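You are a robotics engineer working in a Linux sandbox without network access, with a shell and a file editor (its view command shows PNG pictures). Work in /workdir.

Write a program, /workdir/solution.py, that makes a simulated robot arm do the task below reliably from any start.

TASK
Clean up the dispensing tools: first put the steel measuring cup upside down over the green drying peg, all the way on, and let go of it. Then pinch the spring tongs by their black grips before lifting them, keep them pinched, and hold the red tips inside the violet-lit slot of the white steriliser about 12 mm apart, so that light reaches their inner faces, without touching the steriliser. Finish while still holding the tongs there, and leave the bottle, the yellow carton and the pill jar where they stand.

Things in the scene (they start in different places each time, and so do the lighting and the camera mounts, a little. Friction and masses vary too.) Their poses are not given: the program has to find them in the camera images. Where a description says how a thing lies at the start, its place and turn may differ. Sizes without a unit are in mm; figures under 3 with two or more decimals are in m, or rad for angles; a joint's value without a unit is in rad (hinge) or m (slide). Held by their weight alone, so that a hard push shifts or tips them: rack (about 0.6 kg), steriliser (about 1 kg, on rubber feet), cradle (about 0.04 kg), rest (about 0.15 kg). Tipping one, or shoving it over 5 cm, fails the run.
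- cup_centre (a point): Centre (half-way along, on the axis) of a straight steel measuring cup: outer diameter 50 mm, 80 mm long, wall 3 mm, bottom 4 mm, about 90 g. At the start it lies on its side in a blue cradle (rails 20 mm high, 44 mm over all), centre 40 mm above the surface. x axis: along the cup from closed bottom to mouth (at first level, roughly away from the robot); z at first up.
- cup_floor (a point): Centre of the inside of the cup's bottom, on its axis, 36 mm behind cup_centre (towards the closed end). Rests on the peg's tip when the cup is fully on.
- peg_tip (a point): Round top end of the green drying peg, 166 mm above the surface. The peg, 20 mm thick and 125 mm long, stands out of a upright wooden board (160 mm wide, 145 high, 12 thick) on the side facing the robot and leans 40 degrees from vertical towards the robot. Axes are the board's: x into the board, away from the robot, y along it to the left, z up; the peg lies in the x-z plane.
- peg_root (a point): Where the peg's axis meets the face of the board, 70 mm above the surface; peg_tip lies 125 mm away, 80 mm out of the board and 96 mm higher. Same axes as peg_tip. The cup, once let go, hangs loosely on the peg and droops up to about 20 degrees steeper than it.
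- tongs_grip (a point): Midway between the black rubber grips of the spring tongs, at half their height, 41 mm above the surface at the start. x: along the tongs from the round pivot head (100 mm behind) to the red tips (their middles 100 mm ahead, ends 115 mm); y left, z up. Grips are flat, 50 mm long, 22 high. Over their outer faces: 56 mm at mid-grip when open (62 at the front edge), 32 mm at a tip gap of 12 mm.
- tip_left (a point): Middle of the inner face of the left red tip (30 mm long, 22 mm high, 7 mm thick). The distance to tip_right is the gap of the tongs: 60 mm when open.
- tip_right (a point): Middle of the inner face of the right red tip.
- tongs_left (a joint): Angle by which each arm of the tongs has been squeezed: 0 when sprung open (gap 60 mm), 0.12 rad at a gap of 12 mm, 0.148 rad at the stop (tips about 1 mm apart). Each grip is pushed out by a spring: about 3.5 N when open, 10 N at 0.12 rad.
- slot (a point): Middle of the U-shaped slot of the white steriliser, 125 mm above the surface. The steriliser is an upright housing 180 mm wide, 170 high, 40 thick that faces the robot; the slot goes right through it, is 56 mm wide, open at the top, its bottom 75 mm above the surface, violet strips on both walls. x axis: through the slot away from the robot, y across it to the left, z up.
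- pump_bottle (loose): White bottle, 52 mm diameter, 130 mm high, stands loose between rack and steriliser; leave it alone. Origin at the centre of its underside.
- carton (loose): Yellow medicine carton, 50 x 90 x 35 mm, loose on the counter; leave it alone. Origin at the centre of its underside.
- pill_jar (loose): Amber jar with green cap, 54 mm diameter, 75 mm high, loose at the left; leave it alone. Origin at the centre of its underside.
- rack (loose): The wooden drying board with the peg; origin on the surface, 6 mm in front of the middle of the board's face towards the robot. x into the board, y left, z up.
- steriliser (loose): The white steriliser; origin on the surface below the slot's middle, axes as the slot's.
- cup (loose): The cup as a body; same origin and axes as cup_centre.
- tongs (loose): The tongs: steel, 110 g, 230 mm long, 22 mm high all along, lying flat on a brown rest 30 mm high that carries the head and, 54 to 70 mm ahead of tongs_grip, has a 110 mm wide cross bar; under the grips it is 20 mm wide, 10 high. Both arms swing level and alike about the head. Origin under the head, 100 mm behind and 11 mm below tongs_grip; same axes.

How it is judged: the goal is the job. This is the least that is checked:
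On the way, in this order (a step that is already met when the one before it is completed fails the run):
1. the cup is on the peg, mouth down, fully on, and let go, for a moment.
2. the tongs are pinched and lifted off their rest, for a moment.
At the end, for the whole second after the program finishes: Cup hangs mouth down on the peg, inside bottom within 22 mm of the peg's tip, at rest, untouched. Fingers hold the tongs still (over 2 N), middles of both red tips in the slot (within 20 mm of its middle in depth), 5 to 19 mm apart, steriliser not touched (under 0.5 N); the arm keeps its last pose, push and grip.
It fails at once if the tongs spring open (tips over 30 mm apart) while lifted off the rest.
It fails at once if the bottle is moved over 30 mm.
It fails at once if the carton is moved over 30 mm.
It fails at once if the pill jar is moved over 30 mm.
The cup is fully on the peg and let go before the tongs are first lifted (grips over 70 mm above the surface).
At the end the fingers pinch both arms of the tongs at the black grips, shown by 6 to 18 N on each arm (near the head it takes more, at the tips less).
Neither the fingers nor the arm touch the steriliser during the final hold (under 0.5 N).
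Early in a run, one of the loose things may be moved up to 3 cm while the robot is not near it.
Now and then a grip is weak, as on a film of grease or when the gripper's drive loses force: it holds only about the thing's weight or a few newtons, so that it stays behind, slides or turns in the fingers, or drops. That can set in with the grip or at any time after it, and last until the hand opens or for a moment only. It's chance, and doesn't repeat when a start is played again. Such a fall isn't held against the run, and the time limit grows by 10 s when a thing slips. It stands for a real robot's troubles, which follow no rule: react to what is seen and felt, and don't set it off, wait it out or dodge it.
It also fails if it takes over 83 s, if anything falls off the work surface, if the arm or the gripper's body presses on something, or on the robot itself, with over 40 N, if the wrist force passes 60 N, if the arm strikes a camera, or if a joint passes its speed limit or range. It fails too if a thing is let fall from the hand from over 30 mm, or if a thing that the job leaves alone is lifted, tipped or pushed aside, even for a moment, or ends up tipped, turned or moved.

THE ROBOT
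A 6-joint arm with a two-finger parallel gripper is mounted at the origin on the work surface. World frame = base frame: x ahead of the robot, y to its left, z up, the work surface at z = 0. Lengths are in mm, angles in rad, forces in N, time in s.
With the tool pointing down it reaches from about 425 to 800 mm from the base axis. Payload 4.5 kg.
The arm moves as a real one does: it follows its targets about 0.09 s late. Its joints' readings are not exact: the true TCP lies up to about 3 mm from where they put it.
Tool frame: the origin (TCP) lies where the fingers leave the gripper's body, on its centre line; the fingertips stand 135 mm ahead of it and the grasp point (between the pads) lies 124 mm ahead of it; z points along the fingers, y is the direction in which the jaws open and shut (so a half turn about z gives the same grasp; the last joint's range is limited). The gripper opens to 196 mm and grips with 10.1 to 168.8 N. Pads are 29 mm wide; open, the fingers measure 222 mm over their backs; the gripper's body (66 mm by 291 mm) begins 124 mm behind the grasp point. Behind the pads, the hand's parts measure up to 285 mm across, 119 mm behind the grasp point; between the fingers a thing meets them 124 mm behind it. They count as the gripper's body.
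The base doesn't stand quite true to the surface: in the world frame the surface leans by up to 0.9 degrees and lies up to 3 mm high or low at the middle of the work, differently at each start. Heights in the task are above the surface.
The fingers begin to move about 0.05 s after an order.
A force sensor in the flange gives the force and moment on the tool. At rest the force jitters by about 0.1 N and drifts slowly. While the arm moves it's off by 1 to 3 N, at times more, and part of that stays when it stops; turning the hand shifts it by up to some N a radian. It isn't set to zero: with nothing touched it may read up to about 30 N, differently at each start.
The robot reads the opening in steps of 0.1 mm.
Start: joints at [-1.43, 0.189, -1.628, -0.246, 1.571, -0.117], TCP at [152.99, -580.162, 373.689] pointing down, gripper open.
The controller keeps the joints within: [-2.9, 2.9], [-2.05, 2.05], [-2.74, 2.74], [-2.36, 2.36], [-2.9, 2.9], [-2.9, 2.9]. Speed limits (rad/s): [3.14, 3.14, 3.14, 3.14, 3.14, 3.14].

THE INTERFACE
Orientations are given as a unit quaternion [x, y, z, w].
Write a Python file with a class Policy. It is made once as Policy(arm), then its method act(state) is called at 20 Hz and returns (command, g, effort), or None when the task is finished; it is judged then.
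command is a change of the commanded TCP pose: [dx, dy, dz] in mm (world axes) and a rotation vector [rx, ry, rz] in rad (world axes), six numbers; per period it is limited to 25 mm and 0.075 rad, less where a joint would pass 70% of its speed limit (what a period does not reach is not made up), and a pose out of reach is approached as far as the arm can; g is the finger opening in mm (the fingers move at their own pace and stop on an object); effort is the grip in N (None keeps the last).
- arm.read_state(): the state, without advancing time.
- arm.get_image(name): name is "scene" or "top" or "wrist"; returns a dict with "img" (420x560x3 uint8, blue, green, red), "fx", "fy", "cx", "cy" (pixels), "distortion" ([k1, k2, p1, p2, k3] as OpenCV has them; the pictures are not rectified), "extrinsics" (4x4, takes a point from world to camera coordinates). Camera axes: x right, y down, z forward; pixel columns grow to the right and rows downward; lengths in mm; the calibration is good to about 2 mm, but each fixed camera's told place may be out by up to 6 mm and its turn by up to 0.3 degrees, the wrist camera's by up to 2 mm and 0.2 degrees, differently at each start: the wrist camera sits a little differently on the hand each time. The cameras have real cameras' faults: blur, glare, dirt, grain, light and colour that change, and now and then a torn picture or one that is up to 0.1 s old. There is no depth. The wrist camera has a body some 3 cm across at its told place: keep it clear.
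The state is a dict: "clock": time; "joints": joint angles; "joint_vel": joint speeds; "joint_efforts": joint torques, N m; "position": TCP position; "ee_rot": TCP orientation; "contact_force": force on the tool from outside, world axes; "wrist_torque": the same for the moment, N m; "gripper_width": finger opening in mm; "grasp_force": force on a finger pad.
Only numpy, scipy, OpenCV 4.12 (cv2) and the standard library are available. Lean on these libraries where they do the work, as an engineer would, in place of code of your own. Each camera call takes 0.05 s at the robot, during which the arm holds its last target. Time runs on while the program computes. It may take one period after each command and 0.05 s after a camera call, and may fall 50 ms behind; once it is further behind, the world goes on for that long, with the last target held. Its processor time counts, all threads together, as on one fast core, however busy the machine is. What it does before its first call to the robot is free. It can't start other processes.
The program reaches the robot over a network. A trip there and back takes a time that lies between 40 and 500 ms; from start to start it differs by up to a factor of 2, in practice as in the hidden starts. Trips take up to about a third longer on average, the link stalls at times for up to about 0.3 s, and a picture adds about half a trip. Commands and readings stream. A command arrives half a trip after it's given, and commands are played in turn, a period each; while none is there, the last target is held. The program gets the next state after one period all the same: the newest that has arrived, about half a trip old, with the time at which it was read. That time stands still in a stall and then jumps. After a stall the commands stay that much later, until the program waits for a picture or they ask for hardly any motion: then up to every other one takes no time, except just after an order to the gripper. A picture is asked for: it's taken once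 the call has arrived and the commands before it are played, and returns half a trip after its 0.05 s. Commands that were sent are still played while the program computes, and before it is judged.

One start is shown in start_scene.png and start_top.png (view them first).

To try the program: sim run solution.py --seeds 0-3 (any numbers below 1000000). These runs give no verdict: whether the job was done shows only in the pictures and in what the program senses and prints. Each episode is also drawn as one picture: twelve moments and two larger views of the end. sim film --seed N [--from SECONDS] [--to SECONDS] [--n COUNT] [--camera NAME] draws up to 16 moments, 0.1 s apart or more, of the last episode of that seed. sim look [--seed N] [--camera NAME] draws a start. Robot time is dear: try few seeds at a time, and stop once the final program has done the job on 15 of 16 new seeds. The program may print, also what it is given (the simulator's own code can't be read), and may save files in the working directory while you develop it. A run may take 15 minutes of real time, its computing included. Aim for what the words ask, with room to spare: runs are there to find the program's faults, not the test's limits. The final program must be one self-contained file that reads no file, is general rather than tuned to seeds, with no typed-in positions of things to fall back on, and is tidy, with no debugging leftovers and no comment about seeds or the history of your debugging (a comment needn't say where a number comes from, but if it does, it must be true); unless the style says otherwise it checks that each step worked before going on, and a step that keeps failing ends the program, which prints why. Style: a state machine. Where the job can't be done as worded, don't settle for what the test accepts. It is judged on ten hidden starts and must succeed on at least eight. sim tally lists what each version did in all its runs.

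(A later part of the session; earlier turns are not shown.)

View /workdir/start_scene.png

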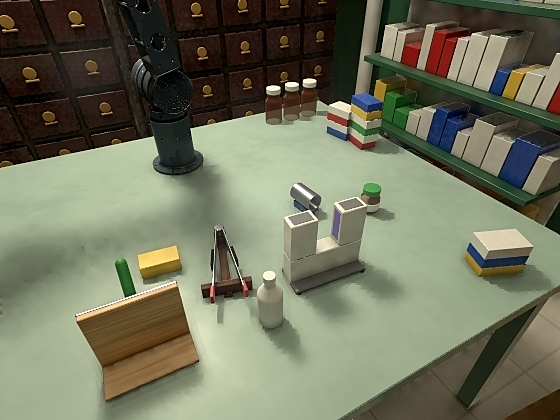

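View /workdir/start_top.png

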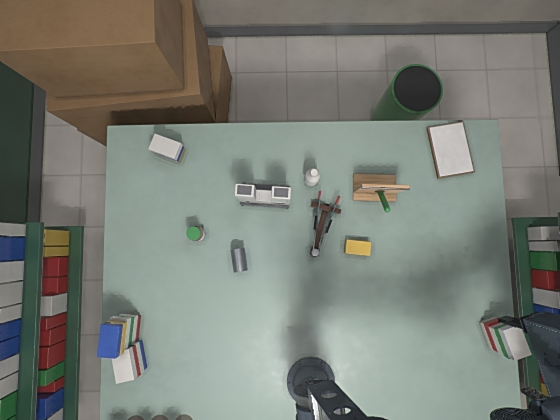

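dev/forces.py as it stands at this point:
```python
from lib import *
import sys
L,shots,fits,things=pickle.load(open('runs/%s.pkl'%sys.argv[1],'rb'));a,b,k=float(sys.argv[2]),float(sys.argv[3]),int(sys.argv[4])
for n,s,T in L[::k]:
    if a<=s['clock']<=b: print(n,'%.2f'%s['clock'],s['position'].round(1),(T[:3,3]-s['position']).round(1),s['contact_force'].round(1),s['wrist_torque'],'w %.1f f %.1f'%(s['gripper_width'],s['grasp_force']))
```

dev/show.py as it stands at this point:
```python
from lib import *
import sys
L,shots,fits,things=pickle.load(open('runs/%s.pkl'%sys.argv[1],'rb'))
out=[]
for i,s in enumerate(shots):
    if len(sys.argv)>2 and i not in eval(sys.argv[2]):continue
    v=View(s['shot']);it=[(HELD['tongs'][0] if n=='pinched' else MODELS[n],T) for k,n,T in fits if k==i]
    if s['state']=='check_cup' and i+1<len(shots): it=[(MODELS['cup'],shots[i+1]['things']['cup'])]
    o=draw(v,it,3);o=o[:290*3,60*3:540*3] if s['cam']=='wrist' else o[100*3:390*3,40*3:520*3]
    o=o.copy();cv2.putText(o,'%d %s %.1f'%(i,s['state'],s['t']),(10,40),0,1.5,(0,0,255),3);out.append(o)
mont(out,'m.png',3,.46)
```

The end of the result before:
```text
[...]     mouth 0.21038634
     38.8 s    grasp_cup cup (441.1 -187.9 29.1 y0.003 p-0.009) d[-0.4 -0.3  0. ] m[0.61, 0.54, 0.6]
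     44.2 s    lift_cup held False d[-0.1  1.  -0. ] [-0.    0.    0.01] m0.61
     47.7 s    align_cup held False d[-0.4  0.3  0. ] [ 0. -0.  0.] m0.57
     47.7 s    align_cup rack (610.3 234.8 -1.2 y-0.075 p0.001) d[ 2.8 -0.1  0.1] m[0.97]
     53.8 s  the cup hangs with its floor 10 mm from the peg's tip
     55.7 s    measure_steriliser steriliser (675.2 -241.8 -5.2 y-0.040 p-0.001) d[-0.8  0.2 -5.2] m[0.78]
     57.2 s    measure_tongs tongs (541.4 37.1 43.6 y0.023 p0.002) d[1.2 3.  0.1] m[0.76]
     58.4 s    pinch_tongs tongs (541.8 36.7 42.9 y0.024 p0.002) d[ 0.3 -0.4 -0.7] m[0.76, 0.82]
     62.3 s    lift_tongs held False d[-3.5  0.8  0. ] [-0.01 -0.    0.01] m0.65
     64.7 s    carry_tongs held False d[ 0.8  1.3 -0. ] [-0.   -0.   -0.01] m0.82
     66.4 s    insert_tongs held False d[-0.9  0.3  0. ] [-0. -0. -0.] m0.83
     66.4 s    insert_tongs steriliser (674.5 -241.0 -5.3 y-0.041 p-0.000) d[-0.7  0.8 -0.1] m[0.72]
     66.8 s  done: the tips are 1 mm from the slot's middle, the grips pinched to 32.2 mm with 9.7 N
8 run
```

```bash
cd /workdir/dev; python3 forces.py 9414 9.8 15.5 2|cut -c1-150; python3 forces.py 2744 9.8 17.5 3|cut -c1-150;python3 forces.py 2744 25.5 29 2|cut -c1-150; python3 show.py 2744 "range(3,12)"; cp m.png m2.png; python3 show.py 9414 "range(2,8)"; cd ..; sim film --seed 11 --from 10 --to 15.5 --n 12
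```

View /workdir/dev/m.png

View /workdir/dev/m2.png

```text
grasp_cup 9.82 [ 457.5 -184.4  187.3] [  4.8   1.  -18.7] [-8.2  7.2 -6.8] [-0.17  0.7   0.1 ] w 78.0 f 0.0
grasp_cup 9.91 [ 459.  -184.2  181.6] [  5.1   1.  -19.8] [-8.6  7.  -6.3] [-0.17  0.68  0.09] w 78.0 f 0.0
grasp_cup 10.03 [ 460.9 -183.7  173.2] [  4.6   0.7 -16.6] [-8.3  7.5 -6.4] [-0.18  0.68  0.1 ] w 78.0 f 0.0
grasp_cup 10.12 [ 462.5 -183.2  166. ] [  3.5   0.4 -11.2] [-8.1  7.7 -5.9] [-0.17  0.69  0.09] w 78.0 f 0.0
grasp_cup 10.22 [ 464.  -183.   160.2] [ 2.   0.2 -5.6] [-7.5  7.1 -7.4] [-0.17  0.69  0.09] w 78.0 f 0.0
grasp_cup 10.32 [ 465.3 -182.9  156. ] [ 0.7  0.1 -1.5] [-7.9  7.5 -7.4] [-0.17  0.7   0.09] w 78.0 f 0.0
grasp_cup 10.43 [ 465.8 -183.   155.2] [ 0.2  0.1 -0.6] [-8.   7.5 -7.1] [-0.17  0.69  0.1 ] w 78.0 f 0.0
grasp_cup 10.52 [ 465.9 -183.   155.3] [ 0.1  0.2 -0.7] [-7.9  7.7 -6.7] [-0.17  0.69  0.1 ] w 78.0 f 0.0
grasp_cup 10.62 [ 466.  -183.1  155.4] [ 0.   0.2 -0.8] [-8.   7.4 -6.6] [-0.16  0.7   0.1 ] w 78.0 f 0.0
grasp_cup 10.70 [ 466.  -183.1  155.4] [-0.   0.2 -0.8] [-8.1  7.4 -6.6] [-0.18  0.69  0.09] w 73.2 f 0.0
grasp_cup 10.82 [ 466.  -183.1  155.4] [-0.   0.2 -0.8] [-7.8  6.7 -6.3] [-0.26  0.59  0.05] w 50.5 f 22.2
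grasp_cup 10.93 [ 466.  -183.1  155.4] [-0.   0.2 -0.8] [-8.2  7.3 -6.7] [-0.2   0.68  0.08] w 50.5 f 22.0
lift_cup 10.98 [ 466.  -183.1  155.4] [-0.   0.2 -0.8] [-8.2  7.6 -6.8] [-0.2   0.69  0.08] w 50.5 f 22.0
lift_cup 11.08 [ 466.  -183.1  155.4] [-0.   0.2  0.4] [-8.1  7.5 -7. ] [-0.18  0.71  0.09] w 50.9 f 2.5
recover_cup 11.12 [ 466.  -183.1  155.4] [-0.   0.2  0.4] [-8.1  7.4 -6.7] [-0.19  0.7   0.09] w 51.0 f 2.0
put_back 11.18 [ 466.  -183.1  155.4] [0.  0.2 0.9] [-8.1  7.5 -6.7] [-0.19  0.71  0.09] w 51.0 f 1.9
put_back 11.28 [ 466.  -183.1  155.5] [ 0.4 -0.1  7.7] [-8.   7.1 -7.3] [-0.21  0.7   0.08] w 51.0 f 1.9
put_back 11.38 [ 466.  -183.1  156.1] [ 0.7 -0.2 23.3] [-8.   7.3 -6.6] [-0.23  0.7   0.07] w 51.0 f 1.9
put_back 11.47 [ 466.  -183.1  158.8] [ 0.2  0.1 33.2] [-8.3  7.4 -9. ] [-0.23  0.77  0.08] w 51.0 f 1.9
put_back 11.57 [ 466.3 -183.3  169.5] [-0.3  0.4 25.1] [-7.9  7.2 -9.5] [-0.18  0.74  0.09] w 50.8 f 1.6
put_back 11.67 [ 466.6 -183.5  184.1] [-0.6  0.6 10.4] [-8.   7.4 -5. ] [-0.03  0.57  0.12] w 40.7 f 2.3
put_back 11.76 [ 466.5 -183.4  193.4] [-0.5  0.5  1.2] [-7.2  7.5 -4.2] [-0.16  0.63  0.09] w 31.8 f 0.0
put_back 11.88 [ 466.1 -183.1  195.4] [-0.1  0.3 -0.8] [-8.   7.  -6.5] [-0.16  0.69  0.1 ] w 30.2 f 0.0
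put_back 11.97 [ 466.  -183.1  195.2] [-0.   0.2 -0.6] [-8.   7.1 -6.7] [-0.16  0.71  0.08] w 30.0 f 0.0
put_back 12.07 [ 466.  -183.1  195.1] [ 0.   0.2 -0.5] [-7.7  7.3 -6.8] [-0.16  0.69  0.1 ] w 30.0 f 0.0
put_back 12.18 [ 466.  -183.1  195.1] [-0.   0.2 -0.5] [-8.1  7.4 -6.6] [-0.15  0.7   0.1 ] w 31.6 f 0.0
put_back 12.28 [ 466.  -183.1  195.2] [ 0.   0.2 -0.6] [-8.1  7.5 -6.5] [-0.15  0.7   0.11] w 50.5 f 0.0
put_back 12.38 [ 466.  -183.1  195.3] [-0.   0.2 -0.7] [-7.8  7.4 -6.9] [-0.16  0.7   0.09] w 70.0 f 0.0
put_back 12.47 [ 466.  -183.1  195.3] [-0.   0.2 -0.7] [-7.9  7.4 -6.6] [-0.17  0.7   0.1 ] w 77.0 f 0.0
put_back 12.57 [ 466.  -183.1  195.3] [-0.   0.2 -0.8] [-7.9  7.3 -6.7] [-0.16  0.7   0.1 ] w 77.9 f 0.0
put_back 12.66 [ 466.  -183.1  195.4] [-0.   0.2 -0.8] [-8.   7.6 -6.9] [-0.17  0.7   0.09] w 78.0 f 0.0
put_back 12.78 [ 466.  -183.1  195.4] [-0.1  0.2 -0.3] [-8.1  7.2 -7. ] [-0.17  0.7   0.09] w 78.0 f 0.0
put_back 12.88 [ 466.  -183.1  195.4] [-1.9 -0.1  6.2] [-8.   7.3 -6.9] [-0.17  0.7   0.1 ] w 78.0 f 0.0
put_back 12.98 [ 466.  -183.   195.5] [-6.4 -0.8 23.3] [-7.8  7.1 -7.4] [-0.18  0.69  0.09] w 78.0 f 0.0
put_back 13.07 [ 465.1 -182.8  197.7] [-11.   -1.8  41.3] [-8.   7.4 -8.6] [-0.16  0.7   0.1 ] w 78.0 f 0.0
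put_back 13.11 [ 464.4 -182.9  200. ] [-13.2  -2.2  50.3] [-8.1  7.1 -8.9] [-0.17  0.71  0.09] w 78.0 f 0.0
put_back 13.28 [ 457.4 -184.1  227.2] [-6.9 -1.1 25.3] [-8.7  7.  -5.8] [-0.16  0.72  0.1 ] w 78.0 f 0.0
put_back 13.38 [ 454.2 -184.7  241.2] [-3.7 -0.5 11.3] [-7.9  7.1 -7.3] [-0.18  0.7   0.09] w 78.0 f 0.0
put_back 13.47 [ 451.6 -185.   250.3] [-1.1 -0.2  2.2] [-8.9  7.  -5.5] [-0.16  0.7   0.09] w 78.0 f 0.0
put_back 13.57 [ 450.8 -185.2  253.4] [-0.3 -0.  -0.8] [-8.4  7.1 -6.4] [-0.17  0.68  0.09] w 78.0 f 0.0
find_cup 13.62 [ 450.6 -185.2  253.3] [-0.1 -0.  -0.8] [-8.6  7.1 -6.8] [-0.16  0.71  0.09] w 78.0 f 0.0
find_cup 13.72 [ 450.5 -185.2  253.2] [-0.2 -4.2 -0.1] [-8.1  7.2 -7. ] [-0.17  0.7   0.1 ] w 78.0 f 0.0
find_cup 13.82 [ 450.5 -185.3  253.2] [ -1.8 -25.4   3. ] [-8.3  7.7 -7.2] [-0.15  0.71  0.1 ] w 78.0 f 0.0
find_cup 13.92 [ 450.5 -186.5  253.4] [ -7.5 -62.1   8.7] [-7.8  9.2 -7.3] [-0.01  0.71  0.16] w 78.0 f 0.0
find_cup 14.02 [ 450.  -197.1  255.3] [-17.3 -92.6  14.1] [-7.2 12.9 -6.2] [0.28 0.64 0.23] w 78.0 f 0.0
find_cup 14.12 [ 446.6 -228.4  260.1] [ -28.2 -101.2   17.4] [-7.7 10.3 -7.6] [0.15 0.55 0.16] w 78.0 f 0.0
find_cup 14.23 [ 438.  -271.5  267.6] [-37.6 -96.2  18.6] [-6.9  7.1 -7.3] [-0.05  0.49  0.08] w 78.0 f 0.0
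find_cup 14.32 [ 426.7 -308.8  274.7] [-47.8 -95.2  20.7] [-7.3  5.9 -8.5] [-0.05  0.45  0.07] w 78.0 f 0.0
find_cup 14.43 [ 410.6 -347.9  283.1] [-56.5 -89.8  22.2] [-8.2  7.4 -7.3] [-0.02  0.41  0.06] w 78.0 f 0.0
find_cup 14.53 [ 389.1 -388.2  292.8] [-62.7 -80.8  22.7] [-7.2  4.1 -6.9] [0.01 0.35 0.05] w 78.0 f 0.0
find_cup 14.62 [ 370.7 -416.4  300.5] [-74.7 -81.2  25.8] [-6.2  7.4 -6.9] [0.06 0.29 0.04] w 78.0 f 0.0
find_cup 14.72 [ 343.8 -450.4  310.7] [-80.8 -72.6  26.7] [-8.5  8.4 -7.9] [0.06 0.23 0.04] w 78.0 f 0.0
find_cup 14.82 [ 317.6 -478.2  320.3] [-89.5 -67.2  28.6] [-7.1  7.7 -7.4] [0.04 0.2  0.01] w 78.0 f 0.0
find_cup 14.92 [ 286.3 -505.8  331.2] [-94.4 -58.3  29.4] [-6.8  5.6 -6.9] [ 0.03  0.15 -0.  ] w 78.0 f 0.0
find_cup 15.03 [ 247.  -534.1  344.4] [-82.9 -41.7  25. ] [-8.1  5.5 -6.6] [ 0.02  0.09 -0.01] w 78.0 f 0.0
find_cup 15.13 [ 211.2 -554.8  356. ] [-57.6 -24.9  16.7] [-9.7  4.8 -5.8] [-0.04  0.13 -0.03] w 78.0 f 0.0
find_cup 15.22 [ 180.6 -569.4  365.9] [-27.7 -10.6   7. ] [-12.8   4.7  -6.6] [-0.12  0.34 -0.07] w 78.0 f 0.0
find_cup 15.31 [ 161.7 -577.   371.9] [-8.8 -2.9  1. ] [-13.6   4.5  -5.8] [-0.14  0.51 -0.07] w 78.0 f 0.0
find_cup 15.43 [ 153.3 -580.   374.2] [-0.3  0.1 -1.3] [-10.3   5.2  -7. ] [ 0.01  0.12 -0.06] w 78.0 f 0.0
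grasp_cup 9.90 [ 417.9 -192.1  175.4] [  2.5   0.3 -14.5] [-5.4 -3.1  5.5] [0.19 0.18 0.04] w 78.0 f 0.0
grasp_cup 10.06 [ 419.7 -192.1  165.5] [ 1.4  0.3 -8.4] [-4.8 -2.8  5.4] [0.18 0.17 0.04] w 78.0 f 0.0
grasp_cup 10.20 [ 420.7 -192.   159.1] [ 0.4  0.3 -2. ] [-5.8 -2.7  4.8] [0.18 0.2  0.04] w 78.0 f 0.0
grasp_cup 10.35 [ 421.1 -192.   157.7] [ 0.   0.2 -0.7] [-5.9 -3.1  5.4] [0.19 0.18 0.04] w 78.0 f 0.0
grasp_cup 10.51 [ 421.1 -192.   157.8] [-0.   0.2 -0.8] [-6.  -3.1  5.7] [0.2  0.18 0.04] w 78.0 f 0.0
grasp_cup 10.66 [ 421.1 -191.9  157.8] [-0.   0.2 -0.8] [-6.1 -2.9  5.7] [0.19 0.18 0.04] w 60.9 f 0.0
grasp_cup 10.81 [ 421.1 -192.   157.8] [-0.   0.2 -0.8] [-5.9 -2.7  5.6] [0.24 0.19 0.05] w 50.5 f 22.0
lift_cup 10.89 [ 421.1 -192.   157.8] [-0.   0.2 -0.6] [-6.  -2.8  5.9] [0.24 0.19 0.05] w 50.5 f 22.0
lift_cup 10.94 [ 421.1 -192.   157.8] [-0.   0.2  5.8] [-6.1 -2.8  5.9] [0.23 0.19 0.05] w 50.5 f 22.0
lift_cup 11.18 [ 421.1 -192.   157.8] [-0.   0.2 21. ] [-6.1 -3.   5.9] [0.24 0.18 0.05] w 50.5 f 22.0
lift_cup 11.36 [ 420.5 -191.5  161.3] [ 0.6 -0.2 33.8] [-5.8 -3.6  2.7] [0.2  0.27 0.03] w 50.5 f 22.0
lift_cup 11.50 [ 420.7 -191.7  174. ] [ 0.4 -0.1 36.4] [-5.5 -3.1  4.2] [0.18 0.23 0.04] w 50.5 f 22.0
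lift_cup 11.66 [ 420.8 -191.7  191.2] [ 0.3 -0.  25.6] [-6.5 -3.8  4.6] [0.18 0.23 0.04] w 50.5 f 22.0
lift_cup 11.79 [ 420.8 -191.8  205.5] [ 0.3  0.  11.6] [-5.1 -3.7  4.9] [0.19 0.22 0.04] w 50.5 f 22.0
lift_cup 11.96 [ 420.9 -191.8  216.3] [0.1 0.1 0.7] [-6.4 -3.2  5.6] [0.19 0.2  0.04] w 50.5 f 22.0
lift_cup 12.11 [ 420.9 -191.8  217.4] [ 0.2  0.1 -0.4] [-6.3 -3.4  4.5] [0.2  0.22 0.04] w 50.5 f 22.0
put_back 12.53 [ 421.1 -191.9  217.7] [ 0.1  0.1 -2.7] [-5.9 -3.1  4.8] [0.19 0.2  0.04] w 50.5 f 22.0
put_back 12.68 [ 421.2 -192.   217.7] [  0.    0.2 -15.4] [-6.5 -2.8  4.7] [0.23 0.27 0.04] w 50.2 f 22.0
put_back 12.84 [ 421.8 -192.5  210.5] [ -0.8   0.8 -13.5] [-6.1 -3.4  5. ] [0.21 0.19 0.03] w 50.2 f 22.0
put_back 12.98 [ 421.4 -192.2  200.1] [-0.3  0.4 -3. ] [-5.9 -3.2  3.3] [0.21 0.25 0.04] w 50.2 f 22.0
put_back 13.12 [ 421.3 -192.1  198.2] [-0.2  0.4 -1.2] [-6.  -3.1  4.9] [0.2  0.22 0.03] w 50.2 f 22.0
put_back 13.29 [ 421.3 -192.1  198.2] [-0.2  0.3 -1.9] [-5.9 -3.1  4.8] [0.2  0.22 0.03] w 50.2 f 22.0
put_back 13.43 [ 421.2 -192.   197.8] [-0.1  0.3 -4.8] [-5.9 -3.3  5.3] [0.19 0.21 0.03] w 50.2 f 22.0
put_back 13.59 [ 421.2 -192.   195.6] [-0.1  0.3 -6.5] [-6.  -3.2  4.7] [0.2  0.2  0.04] w 50.2 f 22.0
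put_back 13.72 [ 421.1 -192.   192.4] [-0.   0.2 -7.4] [-5.8 -3.2  4.1] [0.2  0.21 0.04] w 50.2 f 22.0
put_back 13.88 [ 421.1 -192.   188.3] [-0.   0.2 -7.2] [-6.  -2.9  4.7] [0.2  0.22 0.04] w 50.2 f 22.0
put_back 14.02 [ 421.1 -192.   184.5] [-0.   0.2 -7.4] [-6.  -3.   4.8] [0.2  0.22 0.03] w 50.2 f 22.0
put_back 14.18 [ 421.1 -192.   180.3] [-0.   0.2 -7.2] [-6.1 -3.6  4.5] [0.2  0.21 0.04] w 50.2 f 22.0
put_back 14.34 [ 421.1 -192.   175.9] [-0.   0.2 -6.8] [-5.4 -3.4  4.6] [0.2  0.21 0.04] w 50.2 f 22.0
put_back 14.47 [ 421.1 -192.   172.3] [-0.   0.2 -7.2] [-5.8 -3.2  4.9] [0.19 0.22 0.04] w 50.2 f 22.0
put_back 14.63 [ 421.1 -192.   168.1] [-0.   0.2 -7. ] [-5.7 -3.2  4.7] [0.19 0.22 0.03] w 50.2 f 22.0
put_back 14.77 [ 421.1 -192.   164.5] [-0.   0.2 -6.7] [-5.7 -3.7  4.6] [0.2  0.22 0.03] w 50.2 f 22.0
put_back 14.94 [ 421.3 -192.   160.4] [-0.2  0.3 -3.3] [-7.  -2.  12.5] [0.55 0.37 0.07] w 50.2 f 22.0
put_back 15.09 [ 422.1 -192.5  159.7] [-1.   0.7 -0.7] [-7.7 -1.6 20.8] [0.59 0.3  0.12] w 50.2 f 22.0
put_back 15.22 [ 422.2 -192.5  159.7] [-0.9  0.5  2.3] [-7.1 -2.3 18.1] [0.36 0.2  0.09] w 50.2 f 22.0
put_back 15.38 [ 421.3 -191.9  160.8] [ 0.  -0.1  1.4] [-5.8 -3.1  5.4] [0.16 0.2  0.03] w 50.2 f 22.0
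put_back 15.53 [ 421.  -191.6  162.1] [ 0.3 -0.4  0.1] [-6.2 -3.4  5.1] [0.2  0.21 0.04] w 50.2 f 22.0
put_back 15.69 [ 421.2 -191.9  162.5] [ 0.1 -0.1 -0.4] [-5.8 -3.2  4.6] [0.19 0.23 0.03] w 50.2 f 22.0
put_back 15.84 [ 421.3 -192.1  162.9] [-0.   0.1 -0.7] [-5.8 -3.1  5.3] [0.2  0.21 0.04] w 65.5 f 0.0
put_back 15.97 [ 421.4 -192.2  163. ] [-0.1  0.2 -0.8] [-5.7 -3.1  5.7] [0.19 0.19 0.03] w 77.3 f 0.0
put_back 16.14 [ 421.3 -192.2  163. ] [-0.   0.2 -0.8] [-5.8 -3.1  5.5] [0.18 0.2  0.03] w 78.0 f 0.0
put_back 16.29 [ 421.3 -192.2  163. ] [-0.1  0.2 -0.4] [-5.9 -3.   5. ] [0.19 0.2  0.04] w 78.0 f 0.0
put_back 16.43 [ 421.3 -192.2  163. ] [-2.2  0.2 11.4] [-5.9 -3.2  4.9] [0.19 0.2  0.03] w 78.0 f 0.0
put_back 16.59 [ 420.3 -192.1  167.1] [-6.2  0.2 34.5] [-5.5 -3.4  2.9] [0.2  0.2  0.03] w 78.0 f 0.0
put_back 16.74 [ 416.7 -192.2  187.5] [-5.8  0.2 31.8] [-6.1 -2.4  4.5] [0.2  0.2  0.04] w 78.0 f 0.0
put_back 16.88 [ 412.8 -192.3  211.7] [-2.2  0.4  9.5] [-6.  -3.7  7. ] [0.19 0.21 0.03] w 78.0 f 0.0
put_back 17.02 [ 411.1 -192.3  221.8] [-0.4  0.3 -0.6] [-6.  -2.9  6.8] [0.19 0.2  0.03] w 78.0 f 0.0
measure_cup 17.14 [ 410.6 -192.1  222. ] [-0.   0.2 -0.8] [-5.5 -2.9  5. ] [0.19 0.22 0.03] w 78.0 f 0.0
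measure_cup 17.29 [ 410.6 -192.1  221.9] [ 4.2 -1.7  4.1] [-5.8 -3.   5.1] [0.18 0.21 0.04] w 78.0 f 0.0
measure_cup 17.44 [ 411.6 -192.7  222.7] [18.4 -6.7 27.7] [-7.6 -2.7  3.5] [0.26 0.35 0.06] w 93.4 f 0.0
grasp_cup 25.55 [ 412.6 -193.9  180.9] [ 1.1  0.4 -6.8] [-6.  -3.3  6. ] [0.13 0.22 0.03] w 78.0 f 0.0
grasp_cup 25.65 [ 413.2 -193.8  178.3] [ 1.1  0.4 -6.8] [-6.1 -3.2  5.4] [0.11 0.21 0.03] w 78.0 f 0.0
grasp_cup 25.74 [ 413.6 -193.7  175.8] [ 1.2  0.4 -7.1] [-6.2 -3.3  5.2] [0.12 0.21 0.03] w 78.0 f 0.0
grasp_cup 25.85 [ 414.2 -193.7  172.9] [ 1.1  0.4 -6.9] [-5.9 -3.3  5.5] [0.13 0.22 0.03] w 78.0 f 0.0
grasp_cup 25.94 [ 414.7 -193.6  170.5] [ 1.2  0.4 -7.1] [-6.  -3.3  5.5] [0.12 0.21 0.03] w 78.0 f 0.0
grasp_cup 26.05 [ 415.2 -193.5  167.5] [ 1.2  0.4 -7. ] [-5.7 -3.   6. ] [0.12 0.23 0.03] w 78.0 f 0.0
grasp_cup 26.15 [ 415.7 -193.5  164.9] [ 1.2  0.4 -7.1] [-5.9 -3.   5.5] [0.12 0.23 0.03] w 78.0 f 0.0
grasp_cup 26.25 [ 416.2 -193.4  162.7] [ 1.3  0.4 -7.7] [-5.6 -3.3  5.9] [0.12 0.21 0.03] w 78.0 f 0.0
grasp_cup 26.33 [ 416.6 -193.4  160.5] [ 1.4  0.4 -8.3] [-6.  -3.2  5.8] [0.13 0.22 0.03] w 78.0 f 0.0
grasp_cup 26.43 [ 417.1 -193.3  157.9] [ 1.4  0.4 -8.3] [-6.1 -3.5  6. ] [0.12 0.22 0.03] w 78.0 f 0.0
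grasp_cup 26.55 [ 417.8 -193.2  154.4] [ 1.   0.4 -6.2] [-6.2 -3.5  6.3] [0.14 0.21 0.03] w 78.0 f 0.0
grasp_cup 26.64 [ 418.3 -193.1  151.9] [ 0.6  0.3 -4. ] [-5.6 -2.8  5.6] [0.12 0.21 0.03] w 78.0 f 0.0
grasp_cup 26.74 [ 418.7 -193.1  149.7] [ 0.2  0.2 -1.8] [-5.5 -3.   5.1] [0.13 0.23 0.03] w 78.0 f 0.0
grasp_cup 26.84 [ 418.8 -193.   148.8] [ 0.   0.2 -0.9] [-5.5 -2.9  5.6] [0.13 0.23 0.03] w 78.0 f 0.0
grasp_cup 26.95 [ 418.9 -193.   148.7] [-0.   0.2 -0.8] [-5.6 -3.2  5.9] [0.13 0.23 0.03] w 78.0 f 0.0
grasp_cup 27.05 [ 418.9 -193.   148.7] [-0.   0.2 -0.8] [-5.6 -3.   5.7] [0.13 0.23 0.03] w 78.0 f 0.0
grasp_cup 27.14 [ 418.9 -193.   148.7] [-0.   0.2 -0.8] [-5.4 -3.   5.9] [0.11 0.23 0.02] w 76.4 f 0.0
grasp_cup 27.24 [ 418.9 -193.1  148.7] [-0.   0.2 -0.8] [-5.5 -2.9  5.7] [0.12 0.22 0.03] w 59.2 f 0.0
grasp_cup 27.35 [ 418.9 -193.1  148.7] [-0.   0.2 -0.8] [-5.6 -2.7  6.5] [0.2  0.23 0.04] w 50.3 f 22.0
grasp_cup 27.45 [ 418.9 -193.1  148.7] [-0.   0.2 -0.8] [-5.8 -2.6  6.4] [0.19 0.23 0.04] w 50.3 f 22.0
lift_cup 27.48 [ 418.9 -193.1  148.7] [-0.   0.2 -0.8] [-5.9 -2.7  6.3] [0.19 0.23 0.04] w 50.3 f 22.0
recover_cup 27.54 [ 418.9 -193.1  148.7] [-0.   0.2 -0.6] [-5.5 -3.   6.1] [0.13 0.23 0.03] w 48.7 f 3.7
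put_back 27.60 [ 418.9 -193.1  148.7] [-0.   0.2 -0.6] [-5.7 -3.2  5.9] [0.14 0.21 0.04] w 48.7 f 3.1
put_back 27.69 [ 418.9 -193.1  148.7] [0.1 0.1 1.3] [-5.8 -2.7  6. ] [0.16 0.21 0.05] w 48.7 f 2.9
put_back 27.69 [ 418.9 -193.1  148.7] [ 0.6 -0.3 11.1] [-5.8 -2.7  6. ] [0.16 0.21 0.05] w 48.7 f 2.9
put_back 27.89 [ 418.8 -193.   148.6] [ 0.8 -0.4 27.2] [-5.7 -3.   6.2] [0.17 0.18 0.04] w 48.7 f 2.9
put_back 27.98 [ 418.5 -192.8  149.3] [ 0.5 -0.1 36.6] [-6.4 -2.7  3.8] [0.15 0.29 0.03] w 48.7 f 2.9
put_back 28.10 [ 418.9 -193.1  158.8] [ 0.   0.2 29.1] [-6.8 -3.1  1.7] [0.12 0.28 0.03] w 48.7 f 2.9
put_back 28.20 [ 419.2 -193.3  173.6] [-0.3  0.4 14.4] [-6.5 -3.3  5.4] [0.17 0.21 0.04] w 48.6 f 2.9
put_back 28.28 [ 419.2 -193.2  183.6] [-0.3  0.4  4.3] [-6.1 -2.5  8.5] [0.27 0.13 0.05] w 35.8 f 1.4
put_back 28.40 [ 418.9 -193.   188.3] [ 0.   0.2 -0.3] [-5.8 -3.2  6.3] [0.13 0.22 0.03] w 30.5 f 0.0
put_back 28.49 [ 418.7 -192.9  188.3] [ 0.2  0.  -0.4] [-5.8 -3.3  5.2] [0.12 0.23 0.03] w 30.0 f 0.0
put_back 28.59 [ 418.7 -192.9  188.3] [ 0.2  0.1 -0.3] [-5.8 -3.   5.5] [0.12 0.23 0.02] w 30.0 f 0.0
put_back 28.70 [ 418.8 -193.   188.3] [ 0.1  0.1 -0.4] [-6.2 -3.1  5.5] [0.13 0.23 0.03] w 30.9 f 0.0
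put_back 28.80 [ 418.8 -193.   188.5] [ 0.1  0.2 -0.5] [-6.  -3.   5.2] [0.13 0.24 0.03] w 47.1 f 0.0
put_back 28.88 [ 418.9 -193.   188.6] [ 0.   0.2 -0.6] [-6.2 -3.   5.4] [0.13 0.23 0.03] w 65.0 f 0.0
put_back 29.00 [ 418.9 -193.   188.6] [-0.   0.2 -0.7] [-5.8 -3.3  5.1] [0.12 0.23 0.03] w 76.9 f 0.0
picture: /workdir/pics/part_1_11.png
```

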